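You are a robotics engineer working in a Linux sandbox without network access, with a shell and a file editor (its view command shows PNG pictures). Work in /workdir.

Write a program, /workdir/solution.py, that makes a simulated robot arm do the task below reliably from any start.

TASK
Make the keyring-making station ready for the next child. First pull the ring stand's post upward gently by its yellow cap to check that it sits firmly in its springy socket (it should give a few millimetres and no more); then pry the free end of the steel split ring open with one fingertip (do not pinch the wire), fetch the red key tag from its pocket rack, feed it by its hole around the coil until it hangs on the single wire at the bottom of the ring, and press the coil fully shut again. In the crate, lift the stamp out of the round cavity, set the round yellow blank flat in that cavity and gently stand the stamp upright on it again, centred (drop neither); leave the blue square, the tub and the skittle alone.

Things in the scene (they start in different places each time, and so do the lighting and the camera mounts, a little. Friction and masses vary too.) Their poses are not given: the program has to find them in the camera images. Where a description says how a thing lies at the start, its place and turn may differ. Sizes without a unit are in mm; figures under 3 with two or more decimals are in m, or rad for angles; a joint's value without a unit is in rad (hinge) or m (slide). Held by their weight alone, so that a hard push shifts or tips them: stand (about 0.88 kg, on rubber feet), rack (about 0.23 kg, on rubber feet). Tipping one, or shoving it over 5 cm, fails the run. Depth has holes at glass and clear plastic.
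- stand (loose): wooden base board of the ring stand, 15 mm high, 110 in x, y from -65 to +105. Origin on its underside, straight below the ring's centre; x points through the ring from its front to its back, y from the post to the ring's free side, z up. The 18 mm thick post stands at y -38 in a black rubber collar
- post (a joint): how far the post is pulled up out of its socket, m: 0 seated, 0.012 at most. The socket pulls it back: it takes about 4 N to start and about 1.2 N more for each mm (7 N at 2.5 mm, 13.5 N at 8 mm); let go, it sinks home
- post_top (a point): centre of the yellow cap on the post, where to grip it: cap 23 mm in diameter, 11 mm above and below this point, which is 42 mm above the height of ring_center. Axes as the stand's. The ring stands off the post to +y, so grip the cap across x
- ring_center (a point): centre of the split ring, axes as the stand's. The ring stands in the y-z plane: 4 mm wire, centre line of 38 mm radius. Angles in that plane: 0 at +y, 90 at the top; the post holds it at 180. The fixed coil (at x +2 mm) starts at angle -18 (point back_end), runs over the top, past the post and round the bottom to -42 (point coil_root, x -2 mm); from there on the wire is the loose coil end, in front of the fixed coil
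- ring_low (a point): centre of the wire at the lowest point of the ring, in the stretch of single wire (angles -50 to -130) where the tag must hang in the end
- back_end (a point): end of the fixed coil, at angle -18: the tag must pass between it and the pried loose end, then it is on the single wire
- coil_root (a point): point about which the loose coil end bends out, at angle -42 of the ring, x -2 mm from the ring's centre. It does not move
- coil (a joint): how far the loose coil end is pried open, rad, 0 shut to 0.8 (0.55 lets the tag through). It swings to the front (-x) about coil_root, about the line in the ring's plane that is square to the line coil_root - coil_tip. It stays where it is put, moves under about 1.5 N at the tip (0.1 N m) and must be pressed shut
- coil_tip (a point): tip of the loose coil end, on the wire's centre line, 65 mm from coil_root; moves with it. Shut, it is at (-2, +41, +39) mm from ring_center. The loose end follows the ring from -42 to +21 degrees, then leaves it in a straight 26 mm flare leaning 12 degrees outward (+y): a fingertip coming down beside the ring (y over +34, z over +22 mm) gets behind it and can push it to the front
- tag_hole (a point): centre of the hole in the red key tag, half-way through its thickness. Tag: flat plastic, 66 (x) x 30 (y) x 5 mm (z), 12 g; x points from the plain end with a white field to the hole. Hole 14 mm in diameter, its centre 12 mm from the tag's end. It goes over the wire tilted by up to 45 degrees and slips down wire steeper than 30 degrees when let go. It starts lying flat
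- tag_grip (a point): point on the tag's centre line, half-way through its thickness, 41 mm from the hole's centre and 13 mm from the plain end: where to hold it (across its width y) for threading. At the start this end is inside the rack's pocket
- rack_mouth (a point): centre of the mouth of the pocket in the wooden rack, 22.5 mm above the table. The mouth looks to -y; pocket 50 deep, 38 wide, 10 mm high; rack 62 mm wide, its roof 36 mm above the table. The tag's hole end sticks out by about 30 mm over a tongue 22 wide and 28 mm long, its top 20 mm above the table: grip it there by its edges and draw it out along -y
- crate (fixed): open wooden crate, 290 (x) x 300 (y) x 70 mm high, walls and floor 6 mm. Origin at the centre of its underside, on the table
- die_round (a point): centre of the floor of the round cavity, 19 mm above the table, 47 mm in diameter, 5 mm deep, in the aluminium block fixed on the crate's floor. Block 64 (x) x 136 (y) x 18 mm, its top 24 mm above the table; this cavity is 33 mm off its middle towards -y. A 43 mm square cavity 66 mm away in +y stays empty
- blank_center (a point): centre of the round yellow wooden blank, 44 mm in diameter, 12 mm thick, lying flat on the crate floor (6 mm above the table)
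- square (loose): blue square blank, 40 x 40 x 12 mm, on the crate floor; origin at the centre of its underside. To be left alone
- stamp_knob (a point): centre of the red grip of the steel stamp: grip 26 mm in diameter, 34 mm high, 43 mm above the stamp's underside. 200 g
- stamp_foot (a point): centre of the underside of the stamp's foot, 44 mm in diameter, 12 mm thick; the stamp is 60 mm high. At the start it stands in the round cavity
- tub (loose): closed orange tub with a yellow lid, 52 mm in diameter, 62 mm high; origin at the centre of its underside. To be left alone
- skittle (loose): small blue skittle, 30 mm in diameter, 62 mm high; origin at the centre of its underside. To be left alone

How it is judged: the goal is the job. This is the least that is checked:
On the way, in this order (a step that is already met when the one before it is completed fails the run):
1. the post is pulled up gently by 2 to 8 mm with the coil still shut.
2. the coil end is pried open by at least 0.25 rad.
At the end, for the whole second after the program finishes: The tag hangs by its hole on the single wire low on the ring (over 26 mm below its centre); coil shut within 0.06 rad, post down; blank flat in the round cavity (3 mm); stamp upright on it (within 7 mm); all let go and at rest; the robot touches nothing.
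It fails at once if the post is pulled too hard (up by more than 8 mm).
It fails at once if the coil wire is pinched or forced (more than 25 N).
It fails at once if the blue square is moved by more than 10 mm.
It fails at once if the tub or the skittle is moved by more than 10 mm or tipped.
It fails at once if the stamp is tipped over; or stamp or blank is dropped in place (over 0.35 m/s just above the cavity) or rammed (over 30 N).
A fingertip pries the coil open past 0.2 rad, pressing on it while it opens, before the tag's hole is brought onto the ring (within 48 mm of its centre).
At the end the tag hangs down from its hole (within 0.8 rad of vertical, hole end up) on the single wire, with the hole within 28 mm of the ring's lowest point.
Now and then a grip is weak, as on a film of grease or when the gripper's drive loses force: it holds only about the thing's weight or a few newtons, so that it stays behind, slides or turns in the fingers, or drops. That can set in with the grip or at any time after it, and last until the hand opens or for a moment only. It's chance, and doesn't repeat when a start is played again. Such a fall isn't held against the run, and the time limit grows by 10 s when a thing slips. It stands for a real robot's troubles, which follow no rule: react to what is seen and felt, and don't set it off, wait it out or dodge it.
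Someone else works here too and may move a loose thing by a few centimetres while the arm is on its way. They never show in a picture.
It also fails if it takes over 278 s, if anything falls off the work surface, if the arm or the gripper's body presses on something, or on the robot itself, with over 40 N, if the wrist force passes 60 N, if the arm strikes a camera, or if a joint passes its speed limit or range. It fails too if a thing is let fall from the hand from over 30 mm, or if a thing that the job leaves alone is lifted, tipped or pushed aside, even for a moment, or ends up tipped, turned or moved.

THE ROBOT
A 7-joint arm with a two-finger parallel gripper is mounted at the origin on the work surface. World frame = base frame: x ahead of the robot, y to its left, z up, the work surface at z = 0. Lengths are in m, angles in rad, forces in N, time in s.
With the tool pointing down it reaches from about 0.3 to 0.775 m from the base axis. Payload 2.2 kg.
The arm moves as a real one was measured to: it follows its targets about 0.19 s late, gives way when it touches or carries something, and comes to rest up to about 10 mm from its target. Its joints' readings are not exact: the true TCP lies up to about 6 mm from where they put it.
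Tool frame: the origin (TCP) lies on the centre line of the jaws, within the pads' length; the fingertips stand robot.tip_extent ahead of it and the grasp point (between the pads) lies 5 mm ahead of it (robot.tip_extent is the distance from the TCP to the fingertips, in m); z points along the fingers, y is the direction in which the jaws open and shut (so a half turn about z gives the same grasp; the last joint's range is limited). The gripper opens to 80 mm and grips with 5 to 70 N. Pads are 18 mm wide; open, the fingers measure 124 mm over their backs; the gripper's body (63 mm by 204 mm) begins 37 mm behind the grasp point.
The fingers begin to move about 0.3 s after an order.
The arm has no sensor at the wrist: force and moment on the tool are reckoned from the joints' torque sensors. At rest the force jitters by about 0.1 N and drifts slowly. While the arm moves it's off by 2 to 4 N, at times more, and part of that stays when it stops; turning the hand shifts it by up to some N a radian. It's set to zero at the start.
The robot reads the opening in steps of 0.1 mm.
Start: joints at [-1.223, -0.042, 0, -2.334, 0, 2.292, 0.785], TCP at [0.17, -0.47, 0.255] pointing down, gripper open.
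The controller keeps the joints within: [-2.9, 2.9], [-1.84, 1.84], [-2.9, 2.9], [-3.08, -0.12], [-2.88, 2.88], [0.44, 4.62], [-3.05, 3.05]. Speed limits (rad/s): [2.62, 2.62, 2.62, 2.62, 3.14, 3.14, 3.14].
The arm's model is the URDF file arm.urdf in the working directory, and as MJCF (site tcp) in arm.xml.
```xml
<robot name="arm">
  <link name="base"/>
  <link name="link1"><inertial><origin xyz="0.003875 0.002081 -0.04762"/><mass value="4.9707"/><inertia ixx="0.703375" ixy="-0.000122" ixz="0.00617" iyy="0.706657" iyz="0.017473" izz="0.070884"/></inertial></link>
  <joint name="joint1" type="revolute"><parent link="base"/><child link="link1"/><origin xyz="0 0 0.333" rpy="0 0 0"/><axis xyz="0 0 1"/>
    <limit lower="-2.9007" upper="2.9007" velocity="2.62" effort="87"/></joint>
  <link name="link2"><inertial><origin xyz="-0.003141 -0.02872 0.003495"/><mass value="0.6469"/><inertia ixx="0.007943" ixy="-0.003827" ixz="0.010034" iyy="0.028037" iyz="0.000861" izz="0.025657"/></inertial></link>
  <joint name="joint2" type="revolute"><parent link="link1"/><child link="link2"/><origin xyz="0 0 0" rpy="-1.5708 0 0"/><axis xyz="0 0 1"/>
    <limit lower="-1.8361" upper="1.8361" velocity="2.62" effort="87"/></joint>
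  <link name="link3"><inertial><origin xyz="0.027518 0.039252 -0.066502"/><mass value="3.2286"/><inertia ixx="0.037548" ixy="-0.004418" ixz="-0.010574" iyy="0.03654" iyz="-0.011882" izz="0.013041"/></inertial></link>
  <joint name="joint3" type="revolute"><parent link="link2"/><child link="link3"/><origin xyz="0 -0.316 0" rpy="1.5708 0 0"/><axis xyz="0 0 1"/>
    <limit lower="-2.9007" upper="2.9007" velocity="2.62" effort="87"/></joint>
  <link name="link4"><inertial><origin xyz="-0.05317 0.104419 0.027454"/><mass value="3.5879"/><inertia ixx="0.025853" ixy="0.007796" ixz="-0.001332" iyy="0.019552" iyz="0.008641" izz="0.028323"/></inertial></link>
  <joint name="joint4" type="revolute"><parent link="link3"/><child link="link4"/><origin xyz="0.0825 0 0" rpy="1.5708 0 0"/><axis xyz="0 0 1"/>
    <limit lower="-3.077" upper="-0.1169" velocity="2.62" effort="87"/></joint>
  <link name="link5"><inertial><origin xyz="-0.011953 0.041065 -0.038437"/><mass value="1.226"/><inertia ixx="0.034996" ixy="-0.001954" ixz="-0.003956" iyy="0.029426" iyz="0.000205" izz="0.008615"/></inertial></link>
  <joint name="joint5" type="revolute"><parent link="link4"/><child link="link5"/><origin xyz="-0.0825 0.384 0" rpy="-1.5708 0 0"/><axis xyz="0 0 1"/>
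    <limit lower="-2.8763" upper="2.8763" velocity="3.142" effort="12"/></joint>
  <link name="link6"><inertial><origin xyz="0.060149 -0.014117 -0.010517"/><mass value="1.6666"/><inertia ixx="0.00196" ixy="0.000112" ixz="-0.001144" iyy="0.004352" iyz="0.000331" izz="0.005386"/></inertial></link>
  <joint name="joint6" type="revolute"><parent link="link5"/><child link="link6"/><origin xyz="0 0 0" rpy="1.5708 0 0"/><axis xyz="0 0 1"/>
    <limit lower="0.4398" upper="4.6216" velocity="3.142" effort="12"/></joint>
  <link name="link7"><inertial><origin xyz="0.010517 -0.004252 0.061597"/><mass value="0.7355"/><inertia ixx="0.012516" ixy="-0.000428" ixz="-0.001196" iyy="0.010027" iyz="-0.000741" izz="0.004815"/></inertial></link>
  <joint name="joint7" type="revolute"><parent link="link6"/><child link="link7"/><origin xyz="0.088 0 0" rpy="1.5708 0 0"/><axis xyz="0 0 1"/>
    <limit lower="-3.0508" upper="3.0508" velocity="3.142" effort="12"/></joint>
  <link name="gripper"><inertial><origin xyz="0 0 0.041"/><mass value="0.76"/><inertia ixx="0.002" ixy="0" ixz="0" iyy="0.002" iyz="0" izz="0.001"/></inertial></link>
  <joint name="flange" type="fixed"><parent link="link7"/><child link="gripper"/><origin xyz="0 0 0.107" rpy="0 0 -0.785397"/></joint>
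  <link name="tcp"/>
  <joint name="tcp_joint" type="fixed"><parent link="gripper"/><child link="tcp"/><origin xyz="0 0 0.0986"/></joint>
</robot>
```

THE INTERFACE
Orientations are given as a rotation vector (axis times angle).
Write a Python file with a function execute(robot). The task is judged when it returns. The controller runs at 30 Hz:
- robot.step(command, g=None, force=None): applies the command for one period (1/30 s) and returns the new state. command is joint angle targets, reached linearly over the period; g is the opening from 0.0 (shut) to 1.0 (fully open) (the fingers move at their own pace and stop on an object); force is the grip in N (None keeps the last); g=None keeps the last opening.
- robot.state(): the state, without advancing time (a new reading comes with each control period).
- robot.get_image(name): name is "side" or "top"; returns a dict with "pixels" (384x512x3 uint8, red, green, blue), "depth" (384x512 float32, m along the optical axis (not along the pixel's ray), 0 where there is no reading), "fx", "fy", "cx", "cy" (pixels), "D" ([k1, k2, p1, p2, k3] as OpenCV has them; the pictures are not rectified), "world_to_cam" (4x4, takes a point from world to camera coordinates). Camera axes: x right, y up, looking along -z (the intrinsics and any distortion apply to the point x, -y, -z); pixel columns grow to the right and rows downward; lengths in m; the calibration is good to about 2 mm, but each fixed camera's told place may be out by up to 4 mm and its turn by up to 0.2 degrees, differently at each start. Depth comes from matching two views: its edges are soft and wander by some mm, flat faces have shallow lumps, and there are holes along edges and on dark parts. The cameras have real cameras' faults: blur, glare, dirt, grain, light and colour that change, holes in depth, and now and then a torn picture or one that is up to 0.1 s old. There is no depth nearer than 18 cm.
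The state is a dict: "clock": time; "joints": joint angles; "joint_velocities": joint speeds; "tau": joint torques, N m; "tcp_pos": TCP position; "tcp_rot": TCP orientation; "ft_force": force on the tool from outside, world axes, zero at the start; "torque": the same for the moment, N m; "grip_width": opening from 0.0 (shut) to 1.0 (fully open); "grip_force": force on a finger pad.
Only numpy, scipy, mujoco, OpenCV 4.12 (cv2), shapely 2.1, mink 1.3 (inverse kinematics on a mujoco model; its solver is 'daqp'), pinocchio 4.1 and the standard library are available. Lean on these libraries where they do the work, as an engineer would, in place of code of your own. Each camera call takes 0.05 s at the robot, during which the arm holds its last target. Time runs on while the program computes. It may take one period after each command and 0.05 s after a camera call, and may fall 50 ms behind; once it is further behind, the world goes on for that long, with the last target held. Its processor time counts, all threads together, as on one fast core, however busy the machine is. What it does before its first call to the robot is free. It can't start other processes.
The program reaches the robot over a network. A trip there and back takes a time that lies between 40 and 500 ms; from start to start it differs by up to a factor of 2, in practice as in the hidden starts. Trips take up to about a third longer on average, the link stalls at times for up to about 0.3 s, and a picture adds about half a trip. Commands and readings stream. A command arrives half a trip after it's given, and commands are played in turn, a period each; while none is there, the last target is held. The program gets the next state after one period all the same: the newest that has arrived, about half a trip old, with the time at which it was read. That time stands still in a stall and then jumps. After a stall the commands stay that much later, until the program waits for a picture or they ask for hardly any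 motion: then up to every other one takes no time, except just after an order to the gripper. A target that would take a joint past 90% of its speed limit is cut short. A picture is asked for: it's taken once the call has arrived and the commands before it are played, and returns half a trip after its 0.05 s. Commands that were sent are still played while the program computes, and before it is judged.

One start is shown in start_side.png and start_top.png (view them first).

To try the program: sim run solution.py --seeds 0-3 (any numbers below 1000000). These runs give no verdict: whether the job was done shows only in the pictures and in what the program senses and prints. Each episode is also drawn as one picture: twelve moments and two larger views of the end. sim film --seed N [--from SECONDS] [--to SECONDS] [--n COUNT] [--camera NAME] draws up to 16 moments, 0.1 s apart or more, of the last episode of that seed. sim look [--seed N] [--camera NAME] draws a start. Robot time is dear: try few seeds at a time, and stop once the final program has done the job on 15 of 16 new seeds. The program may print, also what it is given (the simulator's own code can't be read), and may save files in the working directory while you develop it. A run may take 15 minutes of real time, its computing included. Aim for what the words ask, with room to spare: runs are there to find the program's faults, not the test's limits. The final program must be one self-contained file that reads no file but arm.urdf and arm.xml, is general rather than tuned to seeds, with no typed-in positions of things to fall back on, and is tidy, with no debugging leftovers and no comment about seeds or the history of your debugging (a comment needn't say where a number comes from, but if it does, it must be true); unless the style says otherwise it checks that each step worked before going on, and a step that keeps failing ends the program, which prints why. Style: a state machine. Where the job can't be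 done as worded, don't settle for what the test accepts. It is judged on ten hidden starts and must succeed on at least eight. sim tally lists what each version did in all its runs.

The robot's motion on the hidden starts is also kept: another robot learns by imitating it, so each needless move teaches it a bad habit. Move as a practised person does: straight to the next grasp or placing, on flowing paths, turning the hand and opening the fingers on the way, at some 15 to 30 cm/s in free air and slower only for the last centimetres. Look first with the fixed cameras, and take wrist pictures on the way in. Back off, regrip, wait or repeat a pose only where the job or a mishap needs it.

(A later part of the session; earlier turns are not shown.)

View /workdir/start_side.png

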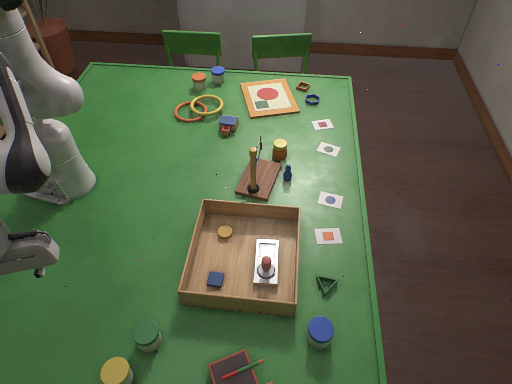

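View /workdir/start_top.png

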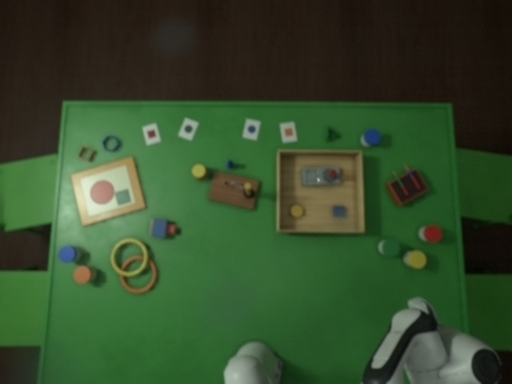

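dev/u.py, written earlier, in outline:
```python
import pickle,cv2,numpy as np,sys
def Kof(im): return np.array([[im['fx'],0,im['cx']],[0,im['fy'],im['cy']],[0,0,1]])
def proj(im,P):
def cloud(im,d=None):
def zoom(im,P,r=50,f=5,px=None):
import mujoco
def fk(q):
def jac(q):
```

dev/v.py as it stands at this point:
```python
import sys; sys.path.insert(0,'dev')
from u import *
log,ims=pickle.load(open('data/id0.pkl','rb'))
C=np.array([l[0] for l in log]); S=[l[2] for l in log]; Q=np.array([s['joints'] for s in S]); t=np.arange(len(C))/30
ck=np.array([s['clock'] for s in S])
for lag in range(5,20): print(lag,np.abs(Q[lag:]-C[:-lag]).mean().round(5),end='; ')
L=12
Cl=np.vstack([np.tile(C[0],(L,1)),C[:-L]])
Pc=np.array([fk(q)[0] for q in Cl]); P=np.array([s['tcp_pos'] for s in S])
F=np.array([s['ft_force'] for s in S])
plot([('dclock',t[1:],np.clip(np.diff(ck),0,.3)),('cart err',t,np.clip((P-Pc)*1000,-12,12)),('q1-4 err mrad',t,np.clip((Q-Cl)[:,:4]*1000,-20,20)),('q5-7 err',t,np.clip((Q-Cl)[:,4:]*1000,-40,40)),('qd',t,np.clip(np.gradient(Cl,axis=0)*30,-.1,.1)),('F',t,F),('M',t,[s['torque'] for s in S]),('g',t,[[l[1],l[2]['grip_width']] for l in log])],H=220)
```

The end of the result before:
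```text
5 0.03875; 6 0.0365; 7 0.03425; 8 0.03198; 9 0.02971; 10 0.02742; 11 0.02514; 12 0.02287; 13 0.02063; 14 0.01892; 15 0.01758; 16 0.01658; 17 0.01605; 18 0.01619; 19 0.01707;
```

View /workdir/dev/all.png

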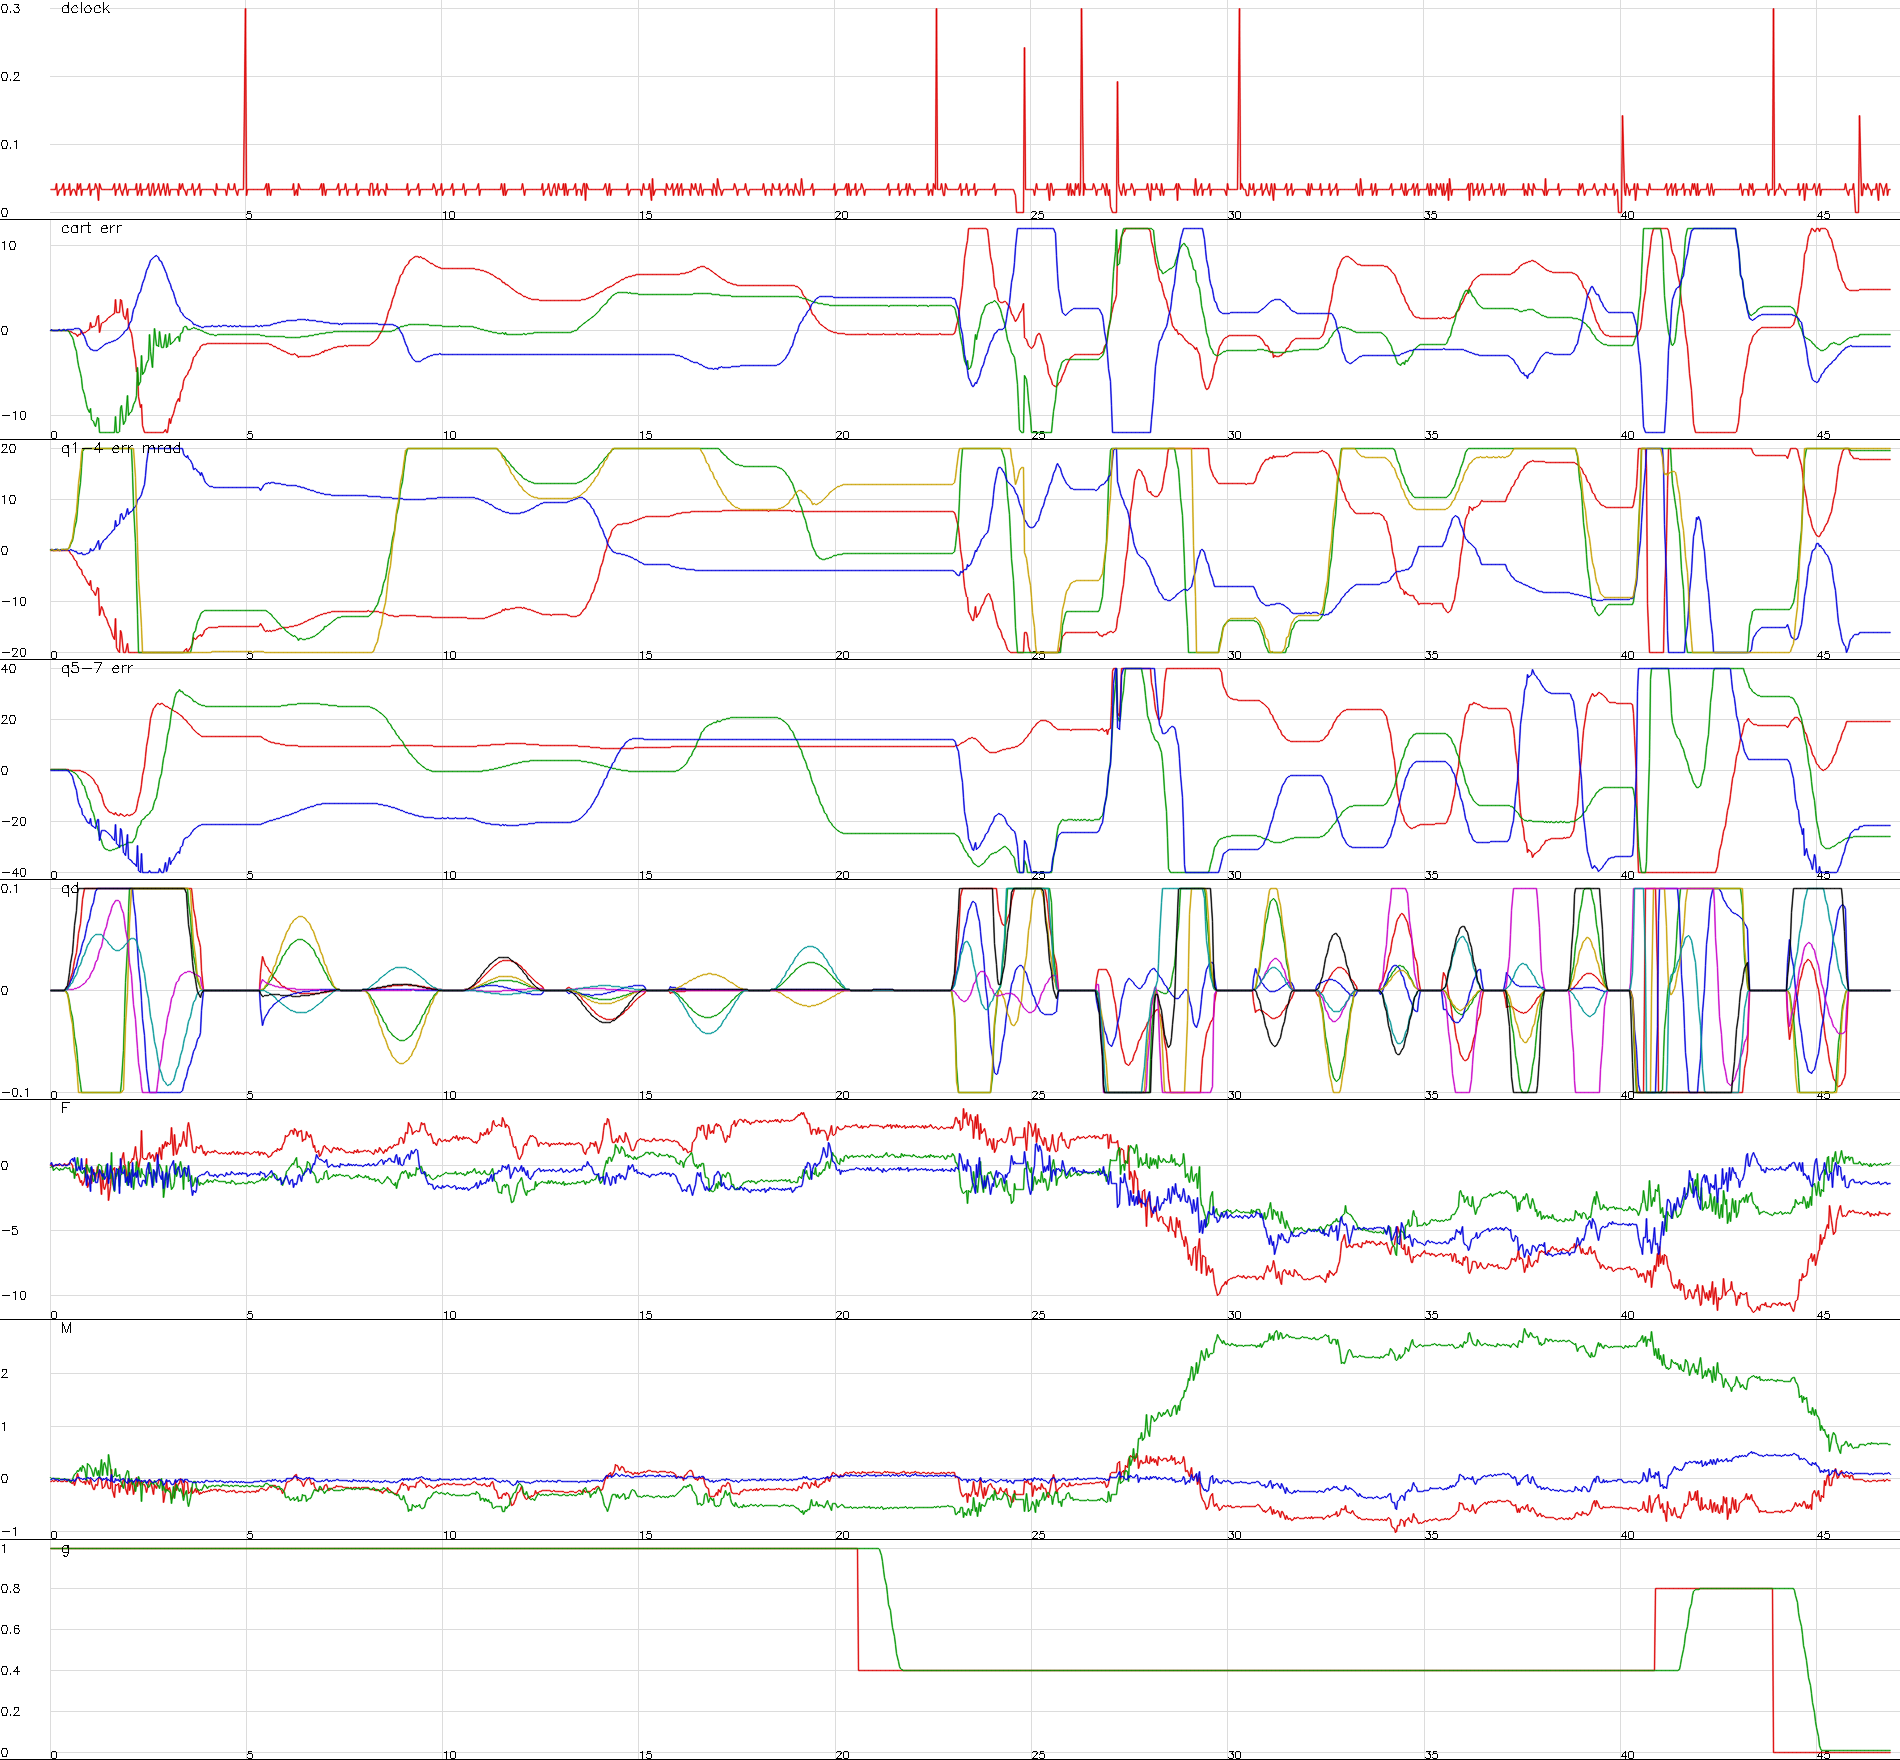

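```bash
cd /workdir; cat > dev/v.py <<'E'
import sys; sys.path.insert(0,'dev')
from u import *
np.set_printoptions(precision=3,suppress=True,linewidth=160)
log,ims=pickle.load(open('data/id0.pkl','rb'))
C=np.array([l[0] for l in log]); S=[l[2] for l in log]; Q=np.array([s['joints'] for s in S]); t=np.arange(len(C))/30
V=np.array([s['joint_velocities'] for s in S]); T=np.array([s['tau'] for s in S])
def bias(q,v):
    _d=u._d; _d.qpos[:]=q; _d.qvel[:]=v; mujoco.mj_forward(u._m,_d); return _d.qfrc_bias.copy()
import u
G=np.array([bias(q,0*q) for q in Q])
L=7
Cl=np.vstack([np.tile(C[0],(L,1)),C[:-L]])
Kq=np.diag([40,30,50,25,35,25,10.]);Kx=np.diag([750,750,750,15,15,15.]);Dq=np.diag([4,6,5,5,3,2,1.]);Dx=np.diag([37,37,37,2,2,2.])
U=np.array([(Kq+jac(q).T@Kx@jac(q))@(c-q)-(Dq+jac(q).T@Dx@jac(q))@v for q,c,v in zip(Q,Cl,V)])
n=690
plot([(f'j{j+1} tau-g, model u, v*20',t[:n],np.c_[(T-G)[:n,j],np.clip(U[:n,j],-6,6),np.clip(V[:n,j]*20,-2,2)]) for j in range(7)],H=250)
E
python dev/v.py
```

View /workdir/dev/all.png

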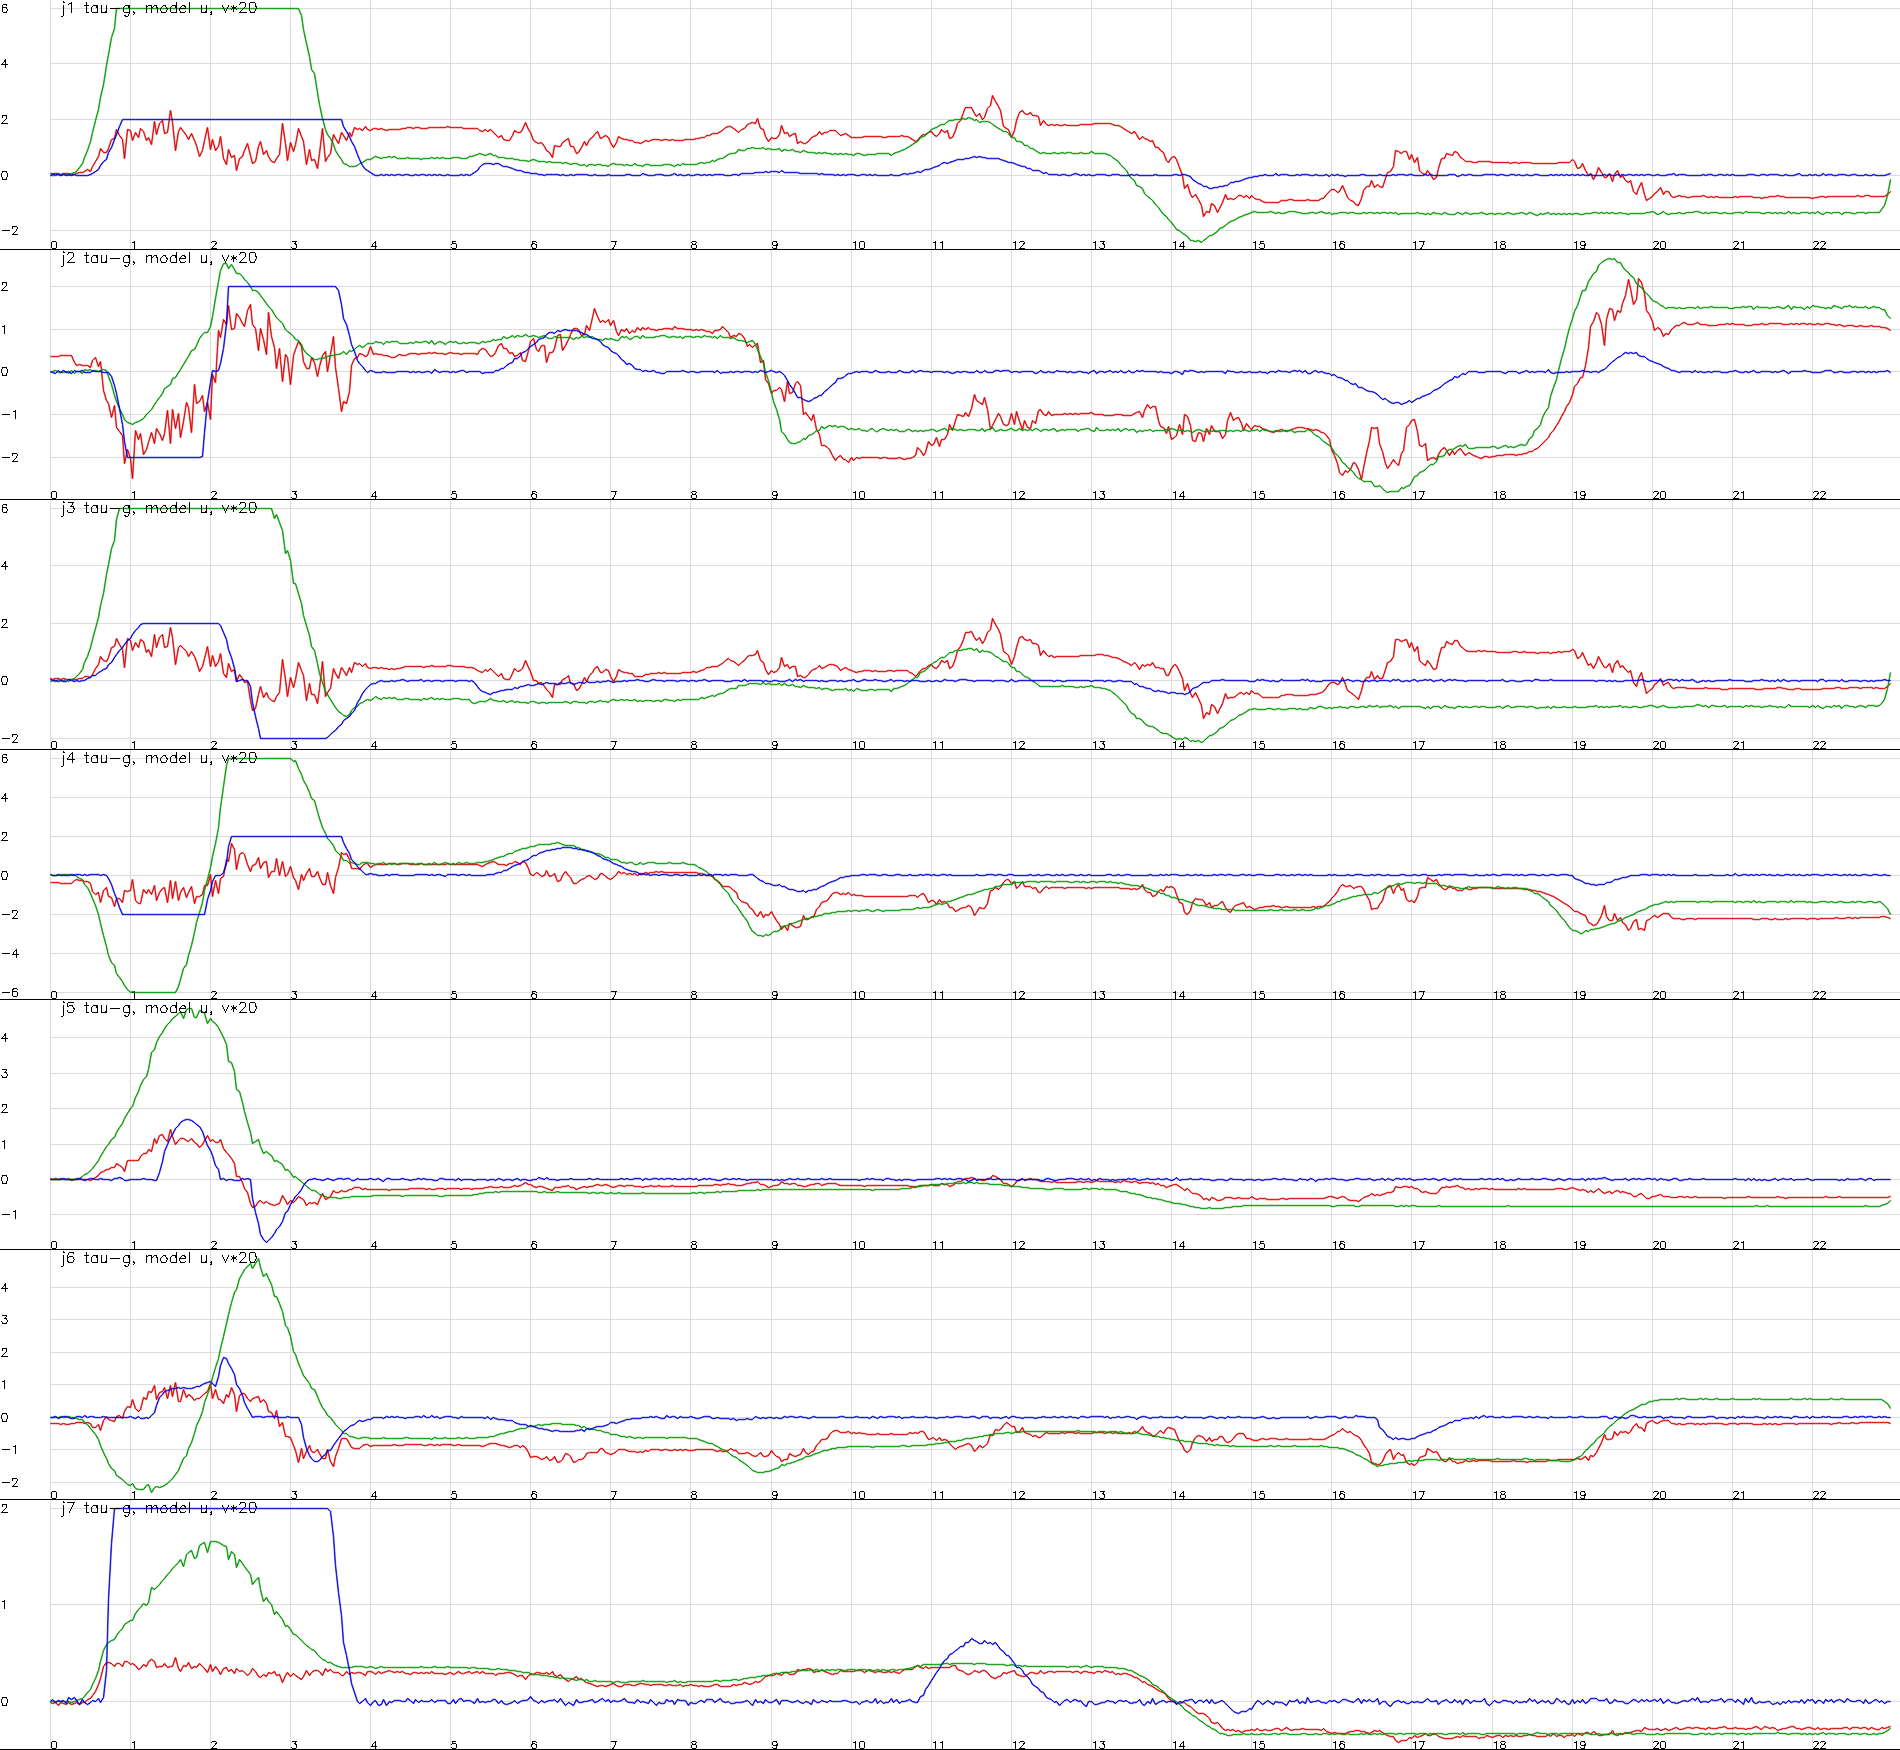

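```bash
cd /workdir; cat > dev/v.py <<'E'
import sys; sys.path.insert(0,'dev')
from u import *
import u
np.set_printoptions(precision=3,suppress=True,linewidth=160)
for f in (0,1):
  log,ims=pickle.load(open(f'data/id{f}.pkl','rb'))
  C=np.array([l[0] for l in log]); S=[l[2] for l in log]; Q=np.array([s['joints'] for s in S]); t=np.arange(len(C))/30
  V=np.array([s['joint_velocities'] for s in S]); T=np.array([s['tau'] for s in S]); W=np.array([np.r_[s['ft_force'],s['torque']] for s in S])
  ck=np.array([s['clock'] for s in S])
  def bias(q,v):
    _d=u._d; _d.qpos[:]=q; _d.qvel[:]=v; mujoco.mj_forward(u._m,_d); return _d.qfrc_bias.copy()
  G=np.array([bias(q,v) for q,v in zip(Q,V)]); J=np.array([jac(q) for q in Q])
  JW=np.einsum('nij,ni->nj',J,W)
  idx=np.arange(165,680)
  best=None
  for L in np.arange(5,14,.5):
    Cl=np.array([np.interp(np.arange(len(C))-L,np.arange(len(C)),C[:,j]) for j in range(7)]).T
    E=Cl-Q; cols=[]
    for j in range(7): cols.append(E*np.eye(7)[j])
    for sl in (slice(0,3),slice(3,6)): cols.append(np.einsum('nij,nik,nk->nj',J[:,sl],J[:,sl],E))
    for j in range(7): cols.append(-V*np.eye(7)[j])
    for sl in (slice(0,3),slice(3,6)): cols.append(-np.einsum('nij,nik,nk->nj',J[:,sl],J[:,sl],V))
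    for j in range(7): cols.append(np.ones_like(E)*np.eye(7)[j])
    cols.append(JW)
    A=np.stack([c[idx].ravel() for c in cols],1); y=(T-G)[idx].ravel()
    x=np.linalg.lstsq(A,y,rcond=None)[0]; r=np.std(y-A@x)
    if best is None or r<best[0]: best=(r,L,x,cols)
  r,L,x,cols=best; print(r,L,'\nK',x[:9],'\nD',x[9:18],'\nb',x[18:])
  U=sum(c*k for c,k in zip(cols[:18],x[:18]))
  if f==0: plot([(f'j{j+1} tau-g, model u, v*20',t,np.clip(np.c_[(T-G-x[-1]*JW)[:,j]-x[18+j],U[:,j],np.clip(V[:,j]*20,-1,1)],-3,3)) for j in range(7)],H=250)
  Y=T-G-x[-1]*JW-x[18:25]
  for j in range(7):
    p=(V[:,j]>.01)&(V[:,j]<.1); n=(V[:,j]<-.01)&(V[:,j]>-.1)
    print(j,np.percentile(Y[p,j],[20,50,80]),np.percentile(Y[n,j],[20,50,80]))
E
python dev/v.py
```

View /workdir/dev/all.png

```text
0.07654690438695003 9.5 
K [ 43.696  54.734  47.993  20.335  42.645  32.489  20.894 251.901   0.687] 
D [ 5.335 10.876  4.98   4.456  1.6    1.736  2.564 11.707 -1.995] 
b [ 0.131 -0.074  0.117  0.096 -0.042  0.221 -0.087 -0.95 ]
0 [0.487 0.72  0.842] [-1.104 -0.932 -0.713]
1 [0.685 0.993 2.473] [-1.552 -1.279  0.429]
2 [0.359 0.512 1.006] [-0.882 -0.57  -0.397]
3 [-1.283  0.497  0.64 ] [-2.726 -1.474 -0.912]
4 [0.966 1.085 1.352] [-0.793 -0.427 -0.346]
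5 [0.433 0.741 1.357] [-0.976 -0.825 -0.764]
6 [0.423 0.438 0.461] [-0.271 -0.246 -0.207]
0.08210130362123957 10.0 
K [ 43.507  51.678  47.262  20.284  22.718  31.835  18.496 278.77    3.958] 
D [ 6.274  9.713  6.11   7.708  2.176  1.627  1.93  13.24  -1.572] 
b [ 0.144  0.061  0.124 -0.02  -0.222  0.076 -0.072 -0.963]
0 [0.505 0.686 0.818] [-1.175 -0.811 -0.651]
1 [0.747 0.95  1.828] [-1.536 -1.379 -0.09 ]
2 [0.349 0.64  1.005] [-0.897 -0.572 -0.422]
3 [-0.825  0.414  0.541] [-2.275 -1.225 -0.907]
4 [1.071 1.179 1.382] [-0.629 -0.399 -0.324]
5 [0.685 0.852 1.459] [-1.014 -0.903 -0.756]
6 [0.408 0.416 0.437] [-0.291 -0.267 -0.246]
```

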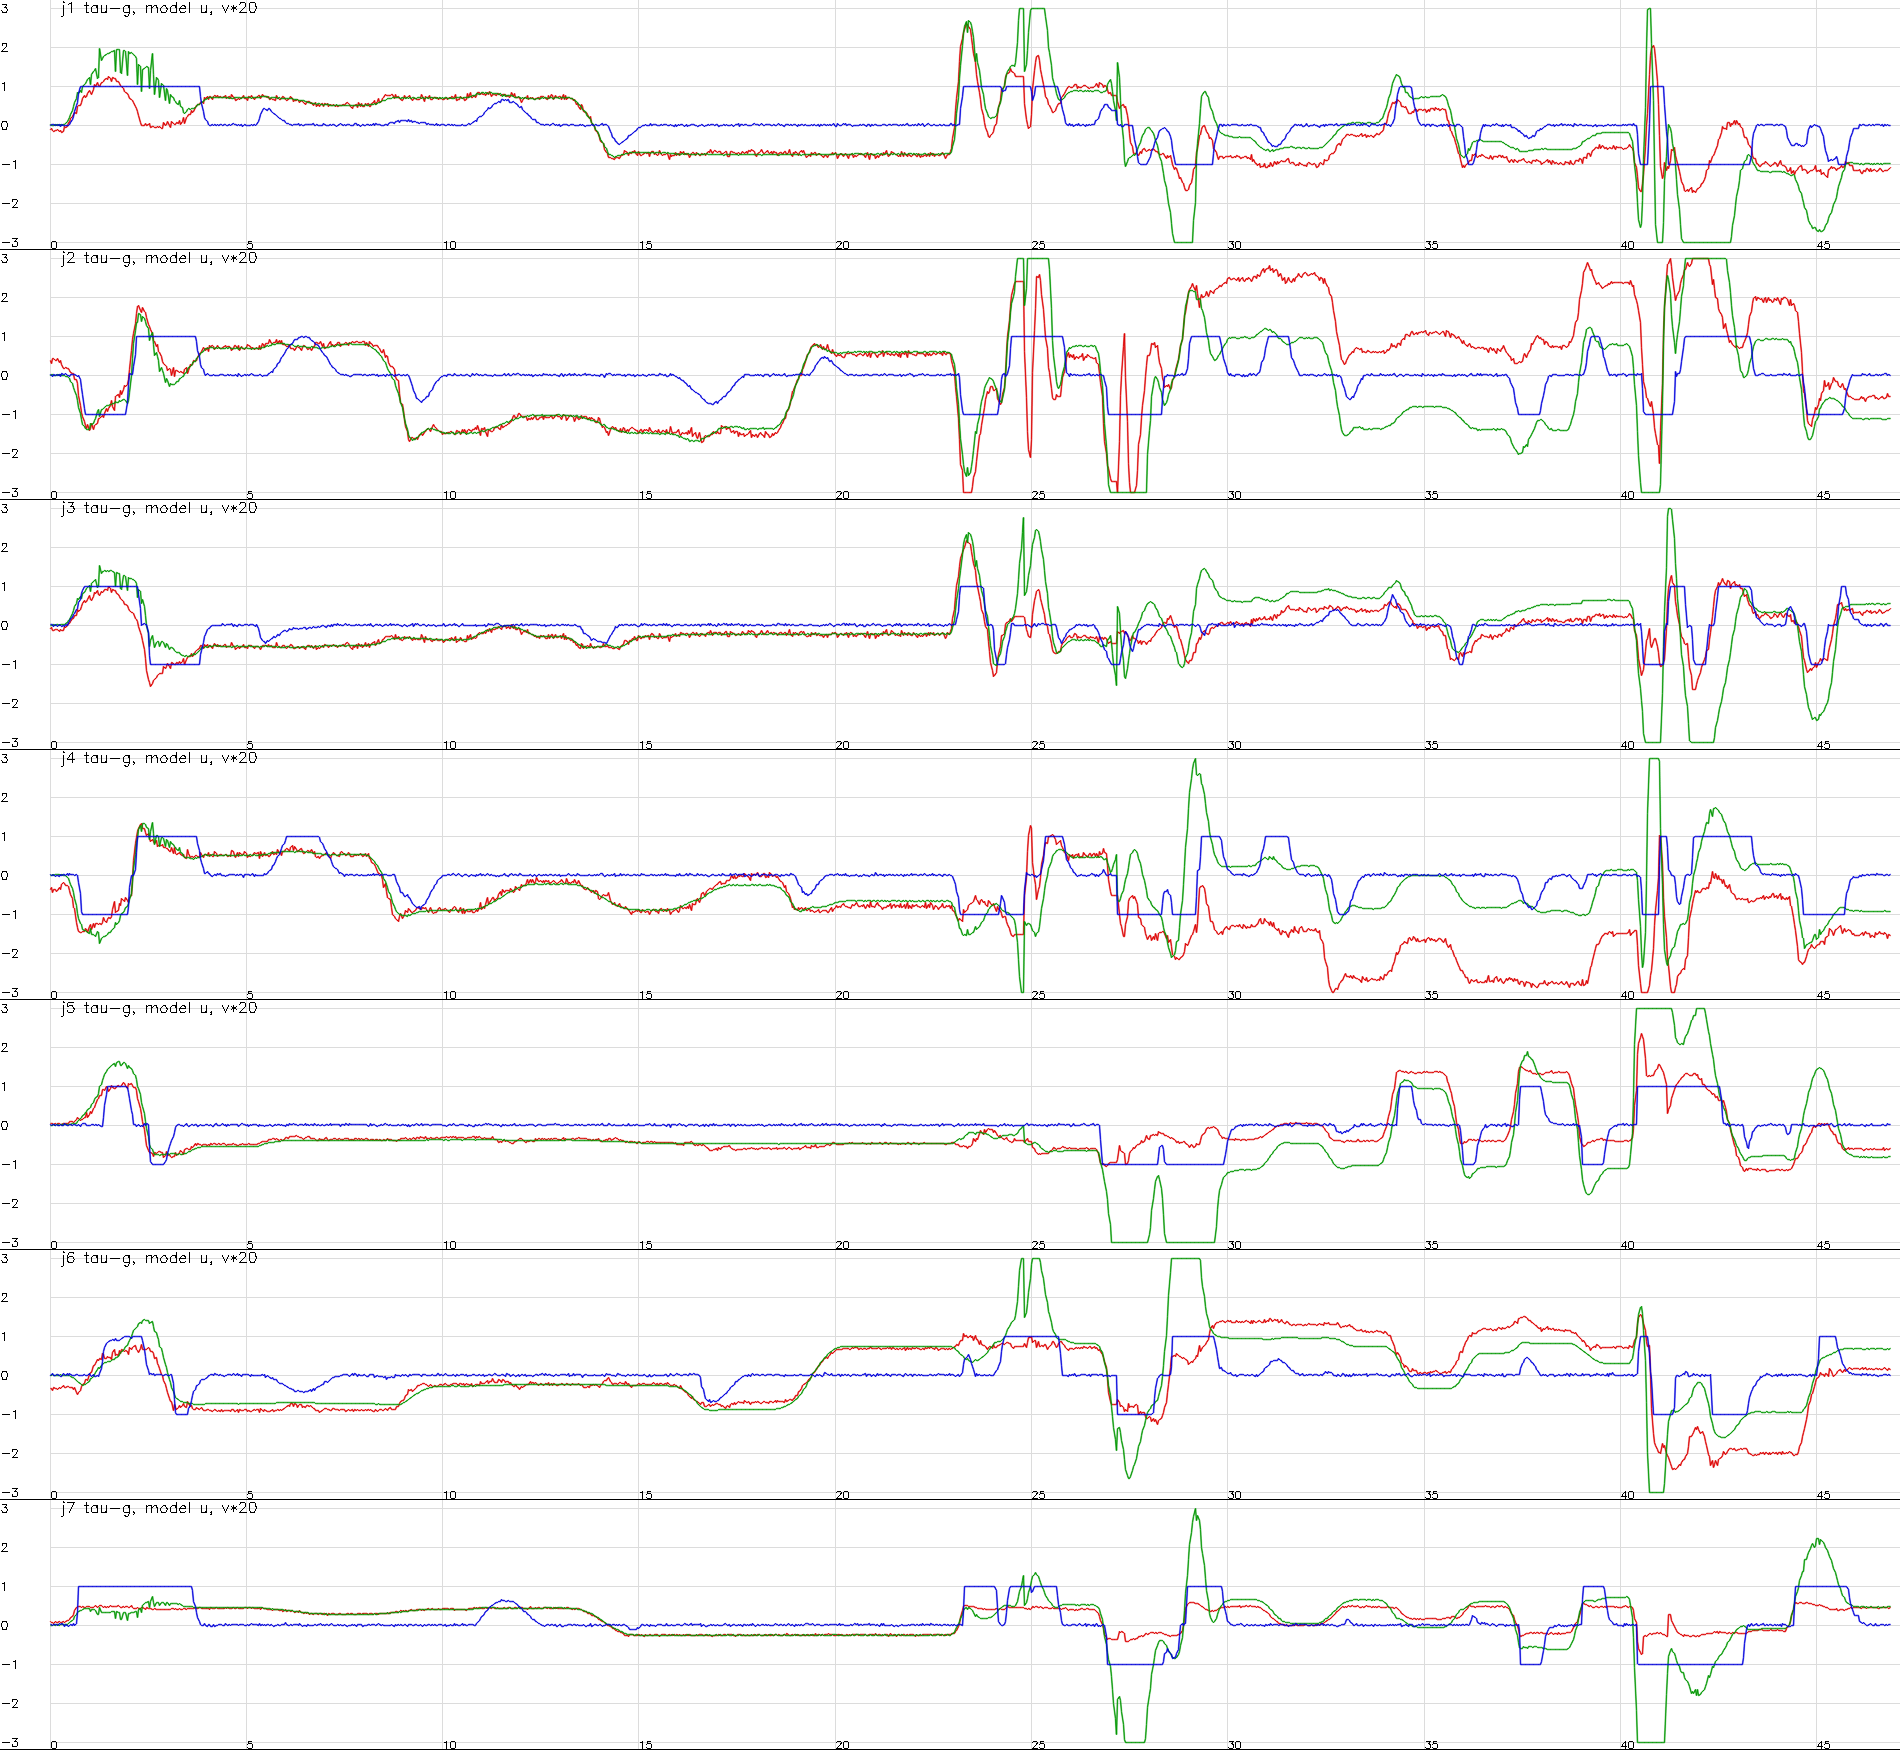

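```bash
cd /workdir; cat > dev/v.py <<'E'
import sys; sys.path.insert(0,'dev')
from u import *
import u
np.set_printoptions(precision=3,suppress=True,linewidth=160)
for f in (0,1):
  log,ims=pickle.load(open(f'data/id{f}.pkl','rb'))
  C=np.array([l[0] for l in log]); S=[l[2] for l in log]; Q=np.array([s['joints'] for s in S]); t=np.arange(len(C))/30
  V=np.array([s['joint_velocities'] for s in S]); T=np.array([s['tau'] for s in S]); W=np.array([np.r_[s['ft_force'],s['torque']] for s in S])
  def bias(q,v):
    _d=u._d; _d.qpos[:]=q; _d.qvel[:]=v; mujoco.mj_forward(u._m,_d); return _d.qfrc_bias.copy()
  G=np.array([bias(q,v) for q,v in zip(Q,V)]); J=np.array([jac(q) for q in Q])
  JF=np.einsum('nij,ni->nj',J[:,:3],W[:,:3]); JM=np.einsum('nij,ni->nj',J[:,3:],W[:,3:])
  Z=np.array([fk(q)[1][:,2] for q in Q]); JX=np.einsum('nij,ni->nj',J[:,3:],np.cross(Z,W[:,:3]))
  idx=np.r_[np.arange(165,680),np.arange(920,1190)]
  best=None
  for L in np.arange(5,14,.5):
    Cl=np.array([np.interp(np.arange(len(C))-L,np.arange(len(C)),C[:,j]) for j in range(7)]).T
    E=Cl-Q; cols=[]
    for j in range(7): cols.append(E*np.eye(7)[j])
    for sl in (slice(0,3),slice(3,6)): cols.append(np.einsum('nij,nik,nk->nj',J[:,sl],J[:,sl],E))
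    for j in range(7): cols.append(-V*np.eye(7)[j])
    for sl in (slice(0,3),slice(3,6)): cols.append(-np.einsum('nij,nik,nk->nj',J[:,sl],J[:,sl],V))
    for seg in (t<26,t>=26):
      for j in range(7): cols.append(seg[:,None]*np.eye(7)[j])
    cols+=[JF,JM,JX]
    A=np.stack([c[idx].ravel() for c in cols],1); y=(T-G)[idx].ravel()
    x=np.linalg.lstsq(A,y,rcond=None)[0]; r=np.std(y-A@x)
    if best is None or r<best[0]: best=(r,L,x,cols)
  r,L,x,cols=best; print(r,L,'\nK',x[:9],'\nD',x[9:18],'\nb',x[18:])
  U=sum(c*k for c,k in zip(cols[:18],x[:18]))
  for seg in (idx[idx<700],idx[idx>700]):
   for j in range(7):
    p=seg[(V[seg,j]>.008)]; n=seg[(V[seg,j]<-.008)]
    print(j,*[np.percentile(U[k,j],[20,50,80]) if len(k) else '-' for k in (p,n)])
E
python dev/v.py
```

```text
0.07713812673999698 9.5 
K [ 44.495  45.147  45.301  23.756  36.203  28.415  14.775 291.041   5.319] 
D [ 5.887 10.423  5.946  4.911  3.875 -0.062  2.257 18.628  0.673] 
b [ 0.107  0.029  0.109  0.035 -0.01   0.093 -0.054 -0.03   1.341 -0.052 -1.352  0.206  0.654 -0.092 -1.021 -1.116  0.115]
0 [0.658 0.689 0.754] [-0.746 -0.703 -0.68 ]
1 [0.613 0.645 0.714] [-1.397 -1.266 -1.175]
2 - [-0.545 -0.523 -0.501]
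3 [0.542 0.587 0.606] [-1.115 -1.067 -0.94 ]
4 - -
5 - [-0.954 -0.71  -0.697]
6 [0.343 0.346 0.349] -
0 [0.629 0.734 1.131] [-0.624 -0.539 -0.441]
1 [0.686 0.81  1.054] [-1.495 -1.255 -0.978]
2 [0.798 0.889 0.933] [-0.577 -0.482 -0.413]
3 [0.142 0.272 0.387] [-1.179 -1.105 -0.944]
4 [0.801 0.893 0.929] [-0.879 -0.862 -0.851]
5 [0.866 0.968 0.992] -
6 [0.391 0.448 0.469] [-0.395 -0.328 -0.295]
0.07744969339799507 10.0 
K [ 47.235  43.845  40.816  23.686  35.114  26.95   13.993 288.749   6.256] 
D [ 6.038 11.372  4.734  5.196  4.128 -1.077  2.216 18.704  0.42 ] 
b [ 0.046  0.107  0.055 -0.071  0.018  0.048 -0.043  0.02   0.752  0.001 -0.763  0.085  0.38  -0.067 -1.088 -0.653  0.128]
0 [0.671 0.716 0.764] [-0.72  -0.676 -0.663]
1 [0.612 0.65  0.721] [-1.331 -1.188 -1.109]
2 - [-0.523 -0.501 -0.486]
3 [0.55  0.642 0.779] [-1.094 -1.058 -0.902]
4 - -
5 - [-0.955 -0.691 -0.673]
6 [0.333 0.337 0.344] -
0 [0.63  0.747 1.092] [-0.692 -0.552 -0.474]
1 [0.632 0.748 0.982] [-1.585 -1.248 -0.963]
2 [0.791 0.849 0.919] [-0.542 -0.497 -0.436]
3 [0.118 0.26  0.33 ] [-1.154 -1.091 -0.89 ]
4 [0.767 0.855 1.037] [-0.823 -0.811 -0.765]
5 [0.876 0.967 0.989] -
6 [0.355 0.415 0.452] [-0.402 -0.354 -0.31 ]
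```

```bash
cd /workdir; cat > dev/fitarm.py <<'E'
import sys,os; os.environ['OMP_NUM_THREADS']='1'; os.environ['OPENBLAS_NUM_THREADS']='1'; sys.path.insert(0,'dev')
from u import *
from multiprocessing import Pool
from scipy.optimize import least_squares
np.set_printoptions(precision=3,suppress=True,linewidth=160)
segs=[]
for f in (0,1):
    log,ims=pickle.load(open(f'data/id{f}.pkl','rb'))
    C=np.array([l[0] for l in log]); ck=np.array([l[2]['clock'] for l in log]); Q=np.array([l[2]['joints'] for l in log])
    d=np.diff(ck); st=[0]+list(np.where(d>0.5)[0]+1)+[len(ck)]
    for a,b in zip(st[:-1],st[1:]):
        z=np.where(d[a:b-1]<0.005)[0]
        if len(z): b=a+z[0]
        if b-a>40:
            off=np.median(ck[a:b]-np.arange(b-a)/30)
            segs.append((f,C[max(a-1,0)],C[a:b],ck[a:b]-off,Q[a:b]))
print([(s[0],len(s[2])) for s in segs])
m=mujoco.MjModel.from_xml_path('arm.xml'); m.opt.gravity[:]=0; m.opt.timestep=1/240; m.opt.integrator=3
m.dof_solref[:]=[.01,1]; m.dof_solimp[:]=[.99,.999,.001,.5,2]; m.opt.noslip_iterations=3
dt=m.opt.timestep
def simseg(x,seg):
    f,c0,C,tk,Q=seg; Kq=x[:7];Kx=np.repeat(x[7:9],3);Dq=x[9:16];Dx=np.repeat(x[16:18],3);fr=x[18:25];b=x[25:32];L=x[32+f]
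    m.dof_frictionloss[:]=fr; m.dof_damping[:]=Dq; d=mujoco.MjData(m); d.qpos[:]=Q[0]; J=np.zeros((6,7))
    n=int(tk[-1]/dt)+2; ts=np.arange(n)*dt; tc=np.arange(-1,len(C))/30+L
    Cs=np.array([np.interp(ts,tc,np.r_[c0[j],C[:,j]]) for j in range(7)]).T; out=np.zeros((n,7))
    for i in range(n):
        out[i]=d.qpos; mujoco.mj_step1(m,d); mujoco.mj_jacSite(m,d,J[:3],J[3:],0); e=Cs[i]-d.qpos
        d.qfrc_applied[:]=Kq*e+J.T@(Kx*(J@e)-Dx*(J@d.qvel))+d.qfrc_bias+b; mujoco.mj_step2(m,d)
    return np.array([np.interp(tk,ts,out[:,j]) for j in range(7)]).T-Q
def res(x):
    r=[]
    for s in segs:
        v=np.abs(np.gradient(s[4],axis=0)).max(1,keepdims=True)*30
        r.append((simseg(x,s)*1000/(1+v*5)*[1,1,1,1,.5,.5,.3]).ravel())
    return np.concatenate(r)
if __name__=='__main__':
    x=np.r_[45,45,45,24,36,28,14.5,290,6, 6,9,5,5,3,2,2,18,.7, .7,.95,.65,.8,.85,.8,.36, 0,.3,-.1,.25,0,0,0,.31,.33]
    h=np.r_[x[:25]*.02,[.02]*7,.004,.004]
    P=Pool(4)
    def Jf(x):
        R=P.map(res,[x]+[x+h*e for e in np.eye(len(x))]); return ((np.array(R[1:])-R[0])/h[:,None]).T
    lo=np.r_[[0]*25,[-2]*7,0,0]
    s=least_squares(res,x,Jf,bounds=(lo,np.inf),x_scale=h,loss='soft_l1',max_nfev=25,verbose=1); x=s.x
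    print(np.std(s.fun),'\nK',x[:9],'\nD',x[9:18],'\nf',x[18:25],'\nb',x[25:32],x[32:]); np.save('dev/armfit.npy',x)
    E=np.vstack([simseg(x,s) for s in segs])*1000; t=np.arange(len(E))/30
    plot([(f'j{j+1}',t,np.clip(E[:,j],-8,8)) for j in range(7)],H=150)
E
time python dev/fitarm.py
```

View /workdir/dev/all.png

```text
[(0, 150), (0, 528), (0, 60), (0, 289), (0, 62), (1, 150), (1, 111), (1, 120), (1, 408), (1, 90)]
`xtol` termination condition is satisfied.
Function evaluations 20, initial cost 5.0127e+03, final cost 2.6023e+03, first-order optimality 3.23e+02.
0.8456072704281445 
K [ 54.082  53.79   44.943  25.504  24.136  38.796   7.223 324.609   9.481] 
D [ 7.544 11.033  4.923  5.106  2.89   3.181  0.895 27.102  1.158] 
f [0.828 1.241 0.657 0.778 0.603 1.093 0.249] 
b [-0.017  0.276 -0.106  0.319 -0.025 -0.032 -0.035] [0.307 0.319]

real	0m29.713s
user	1m38.111s
sys	0m0.250s
```

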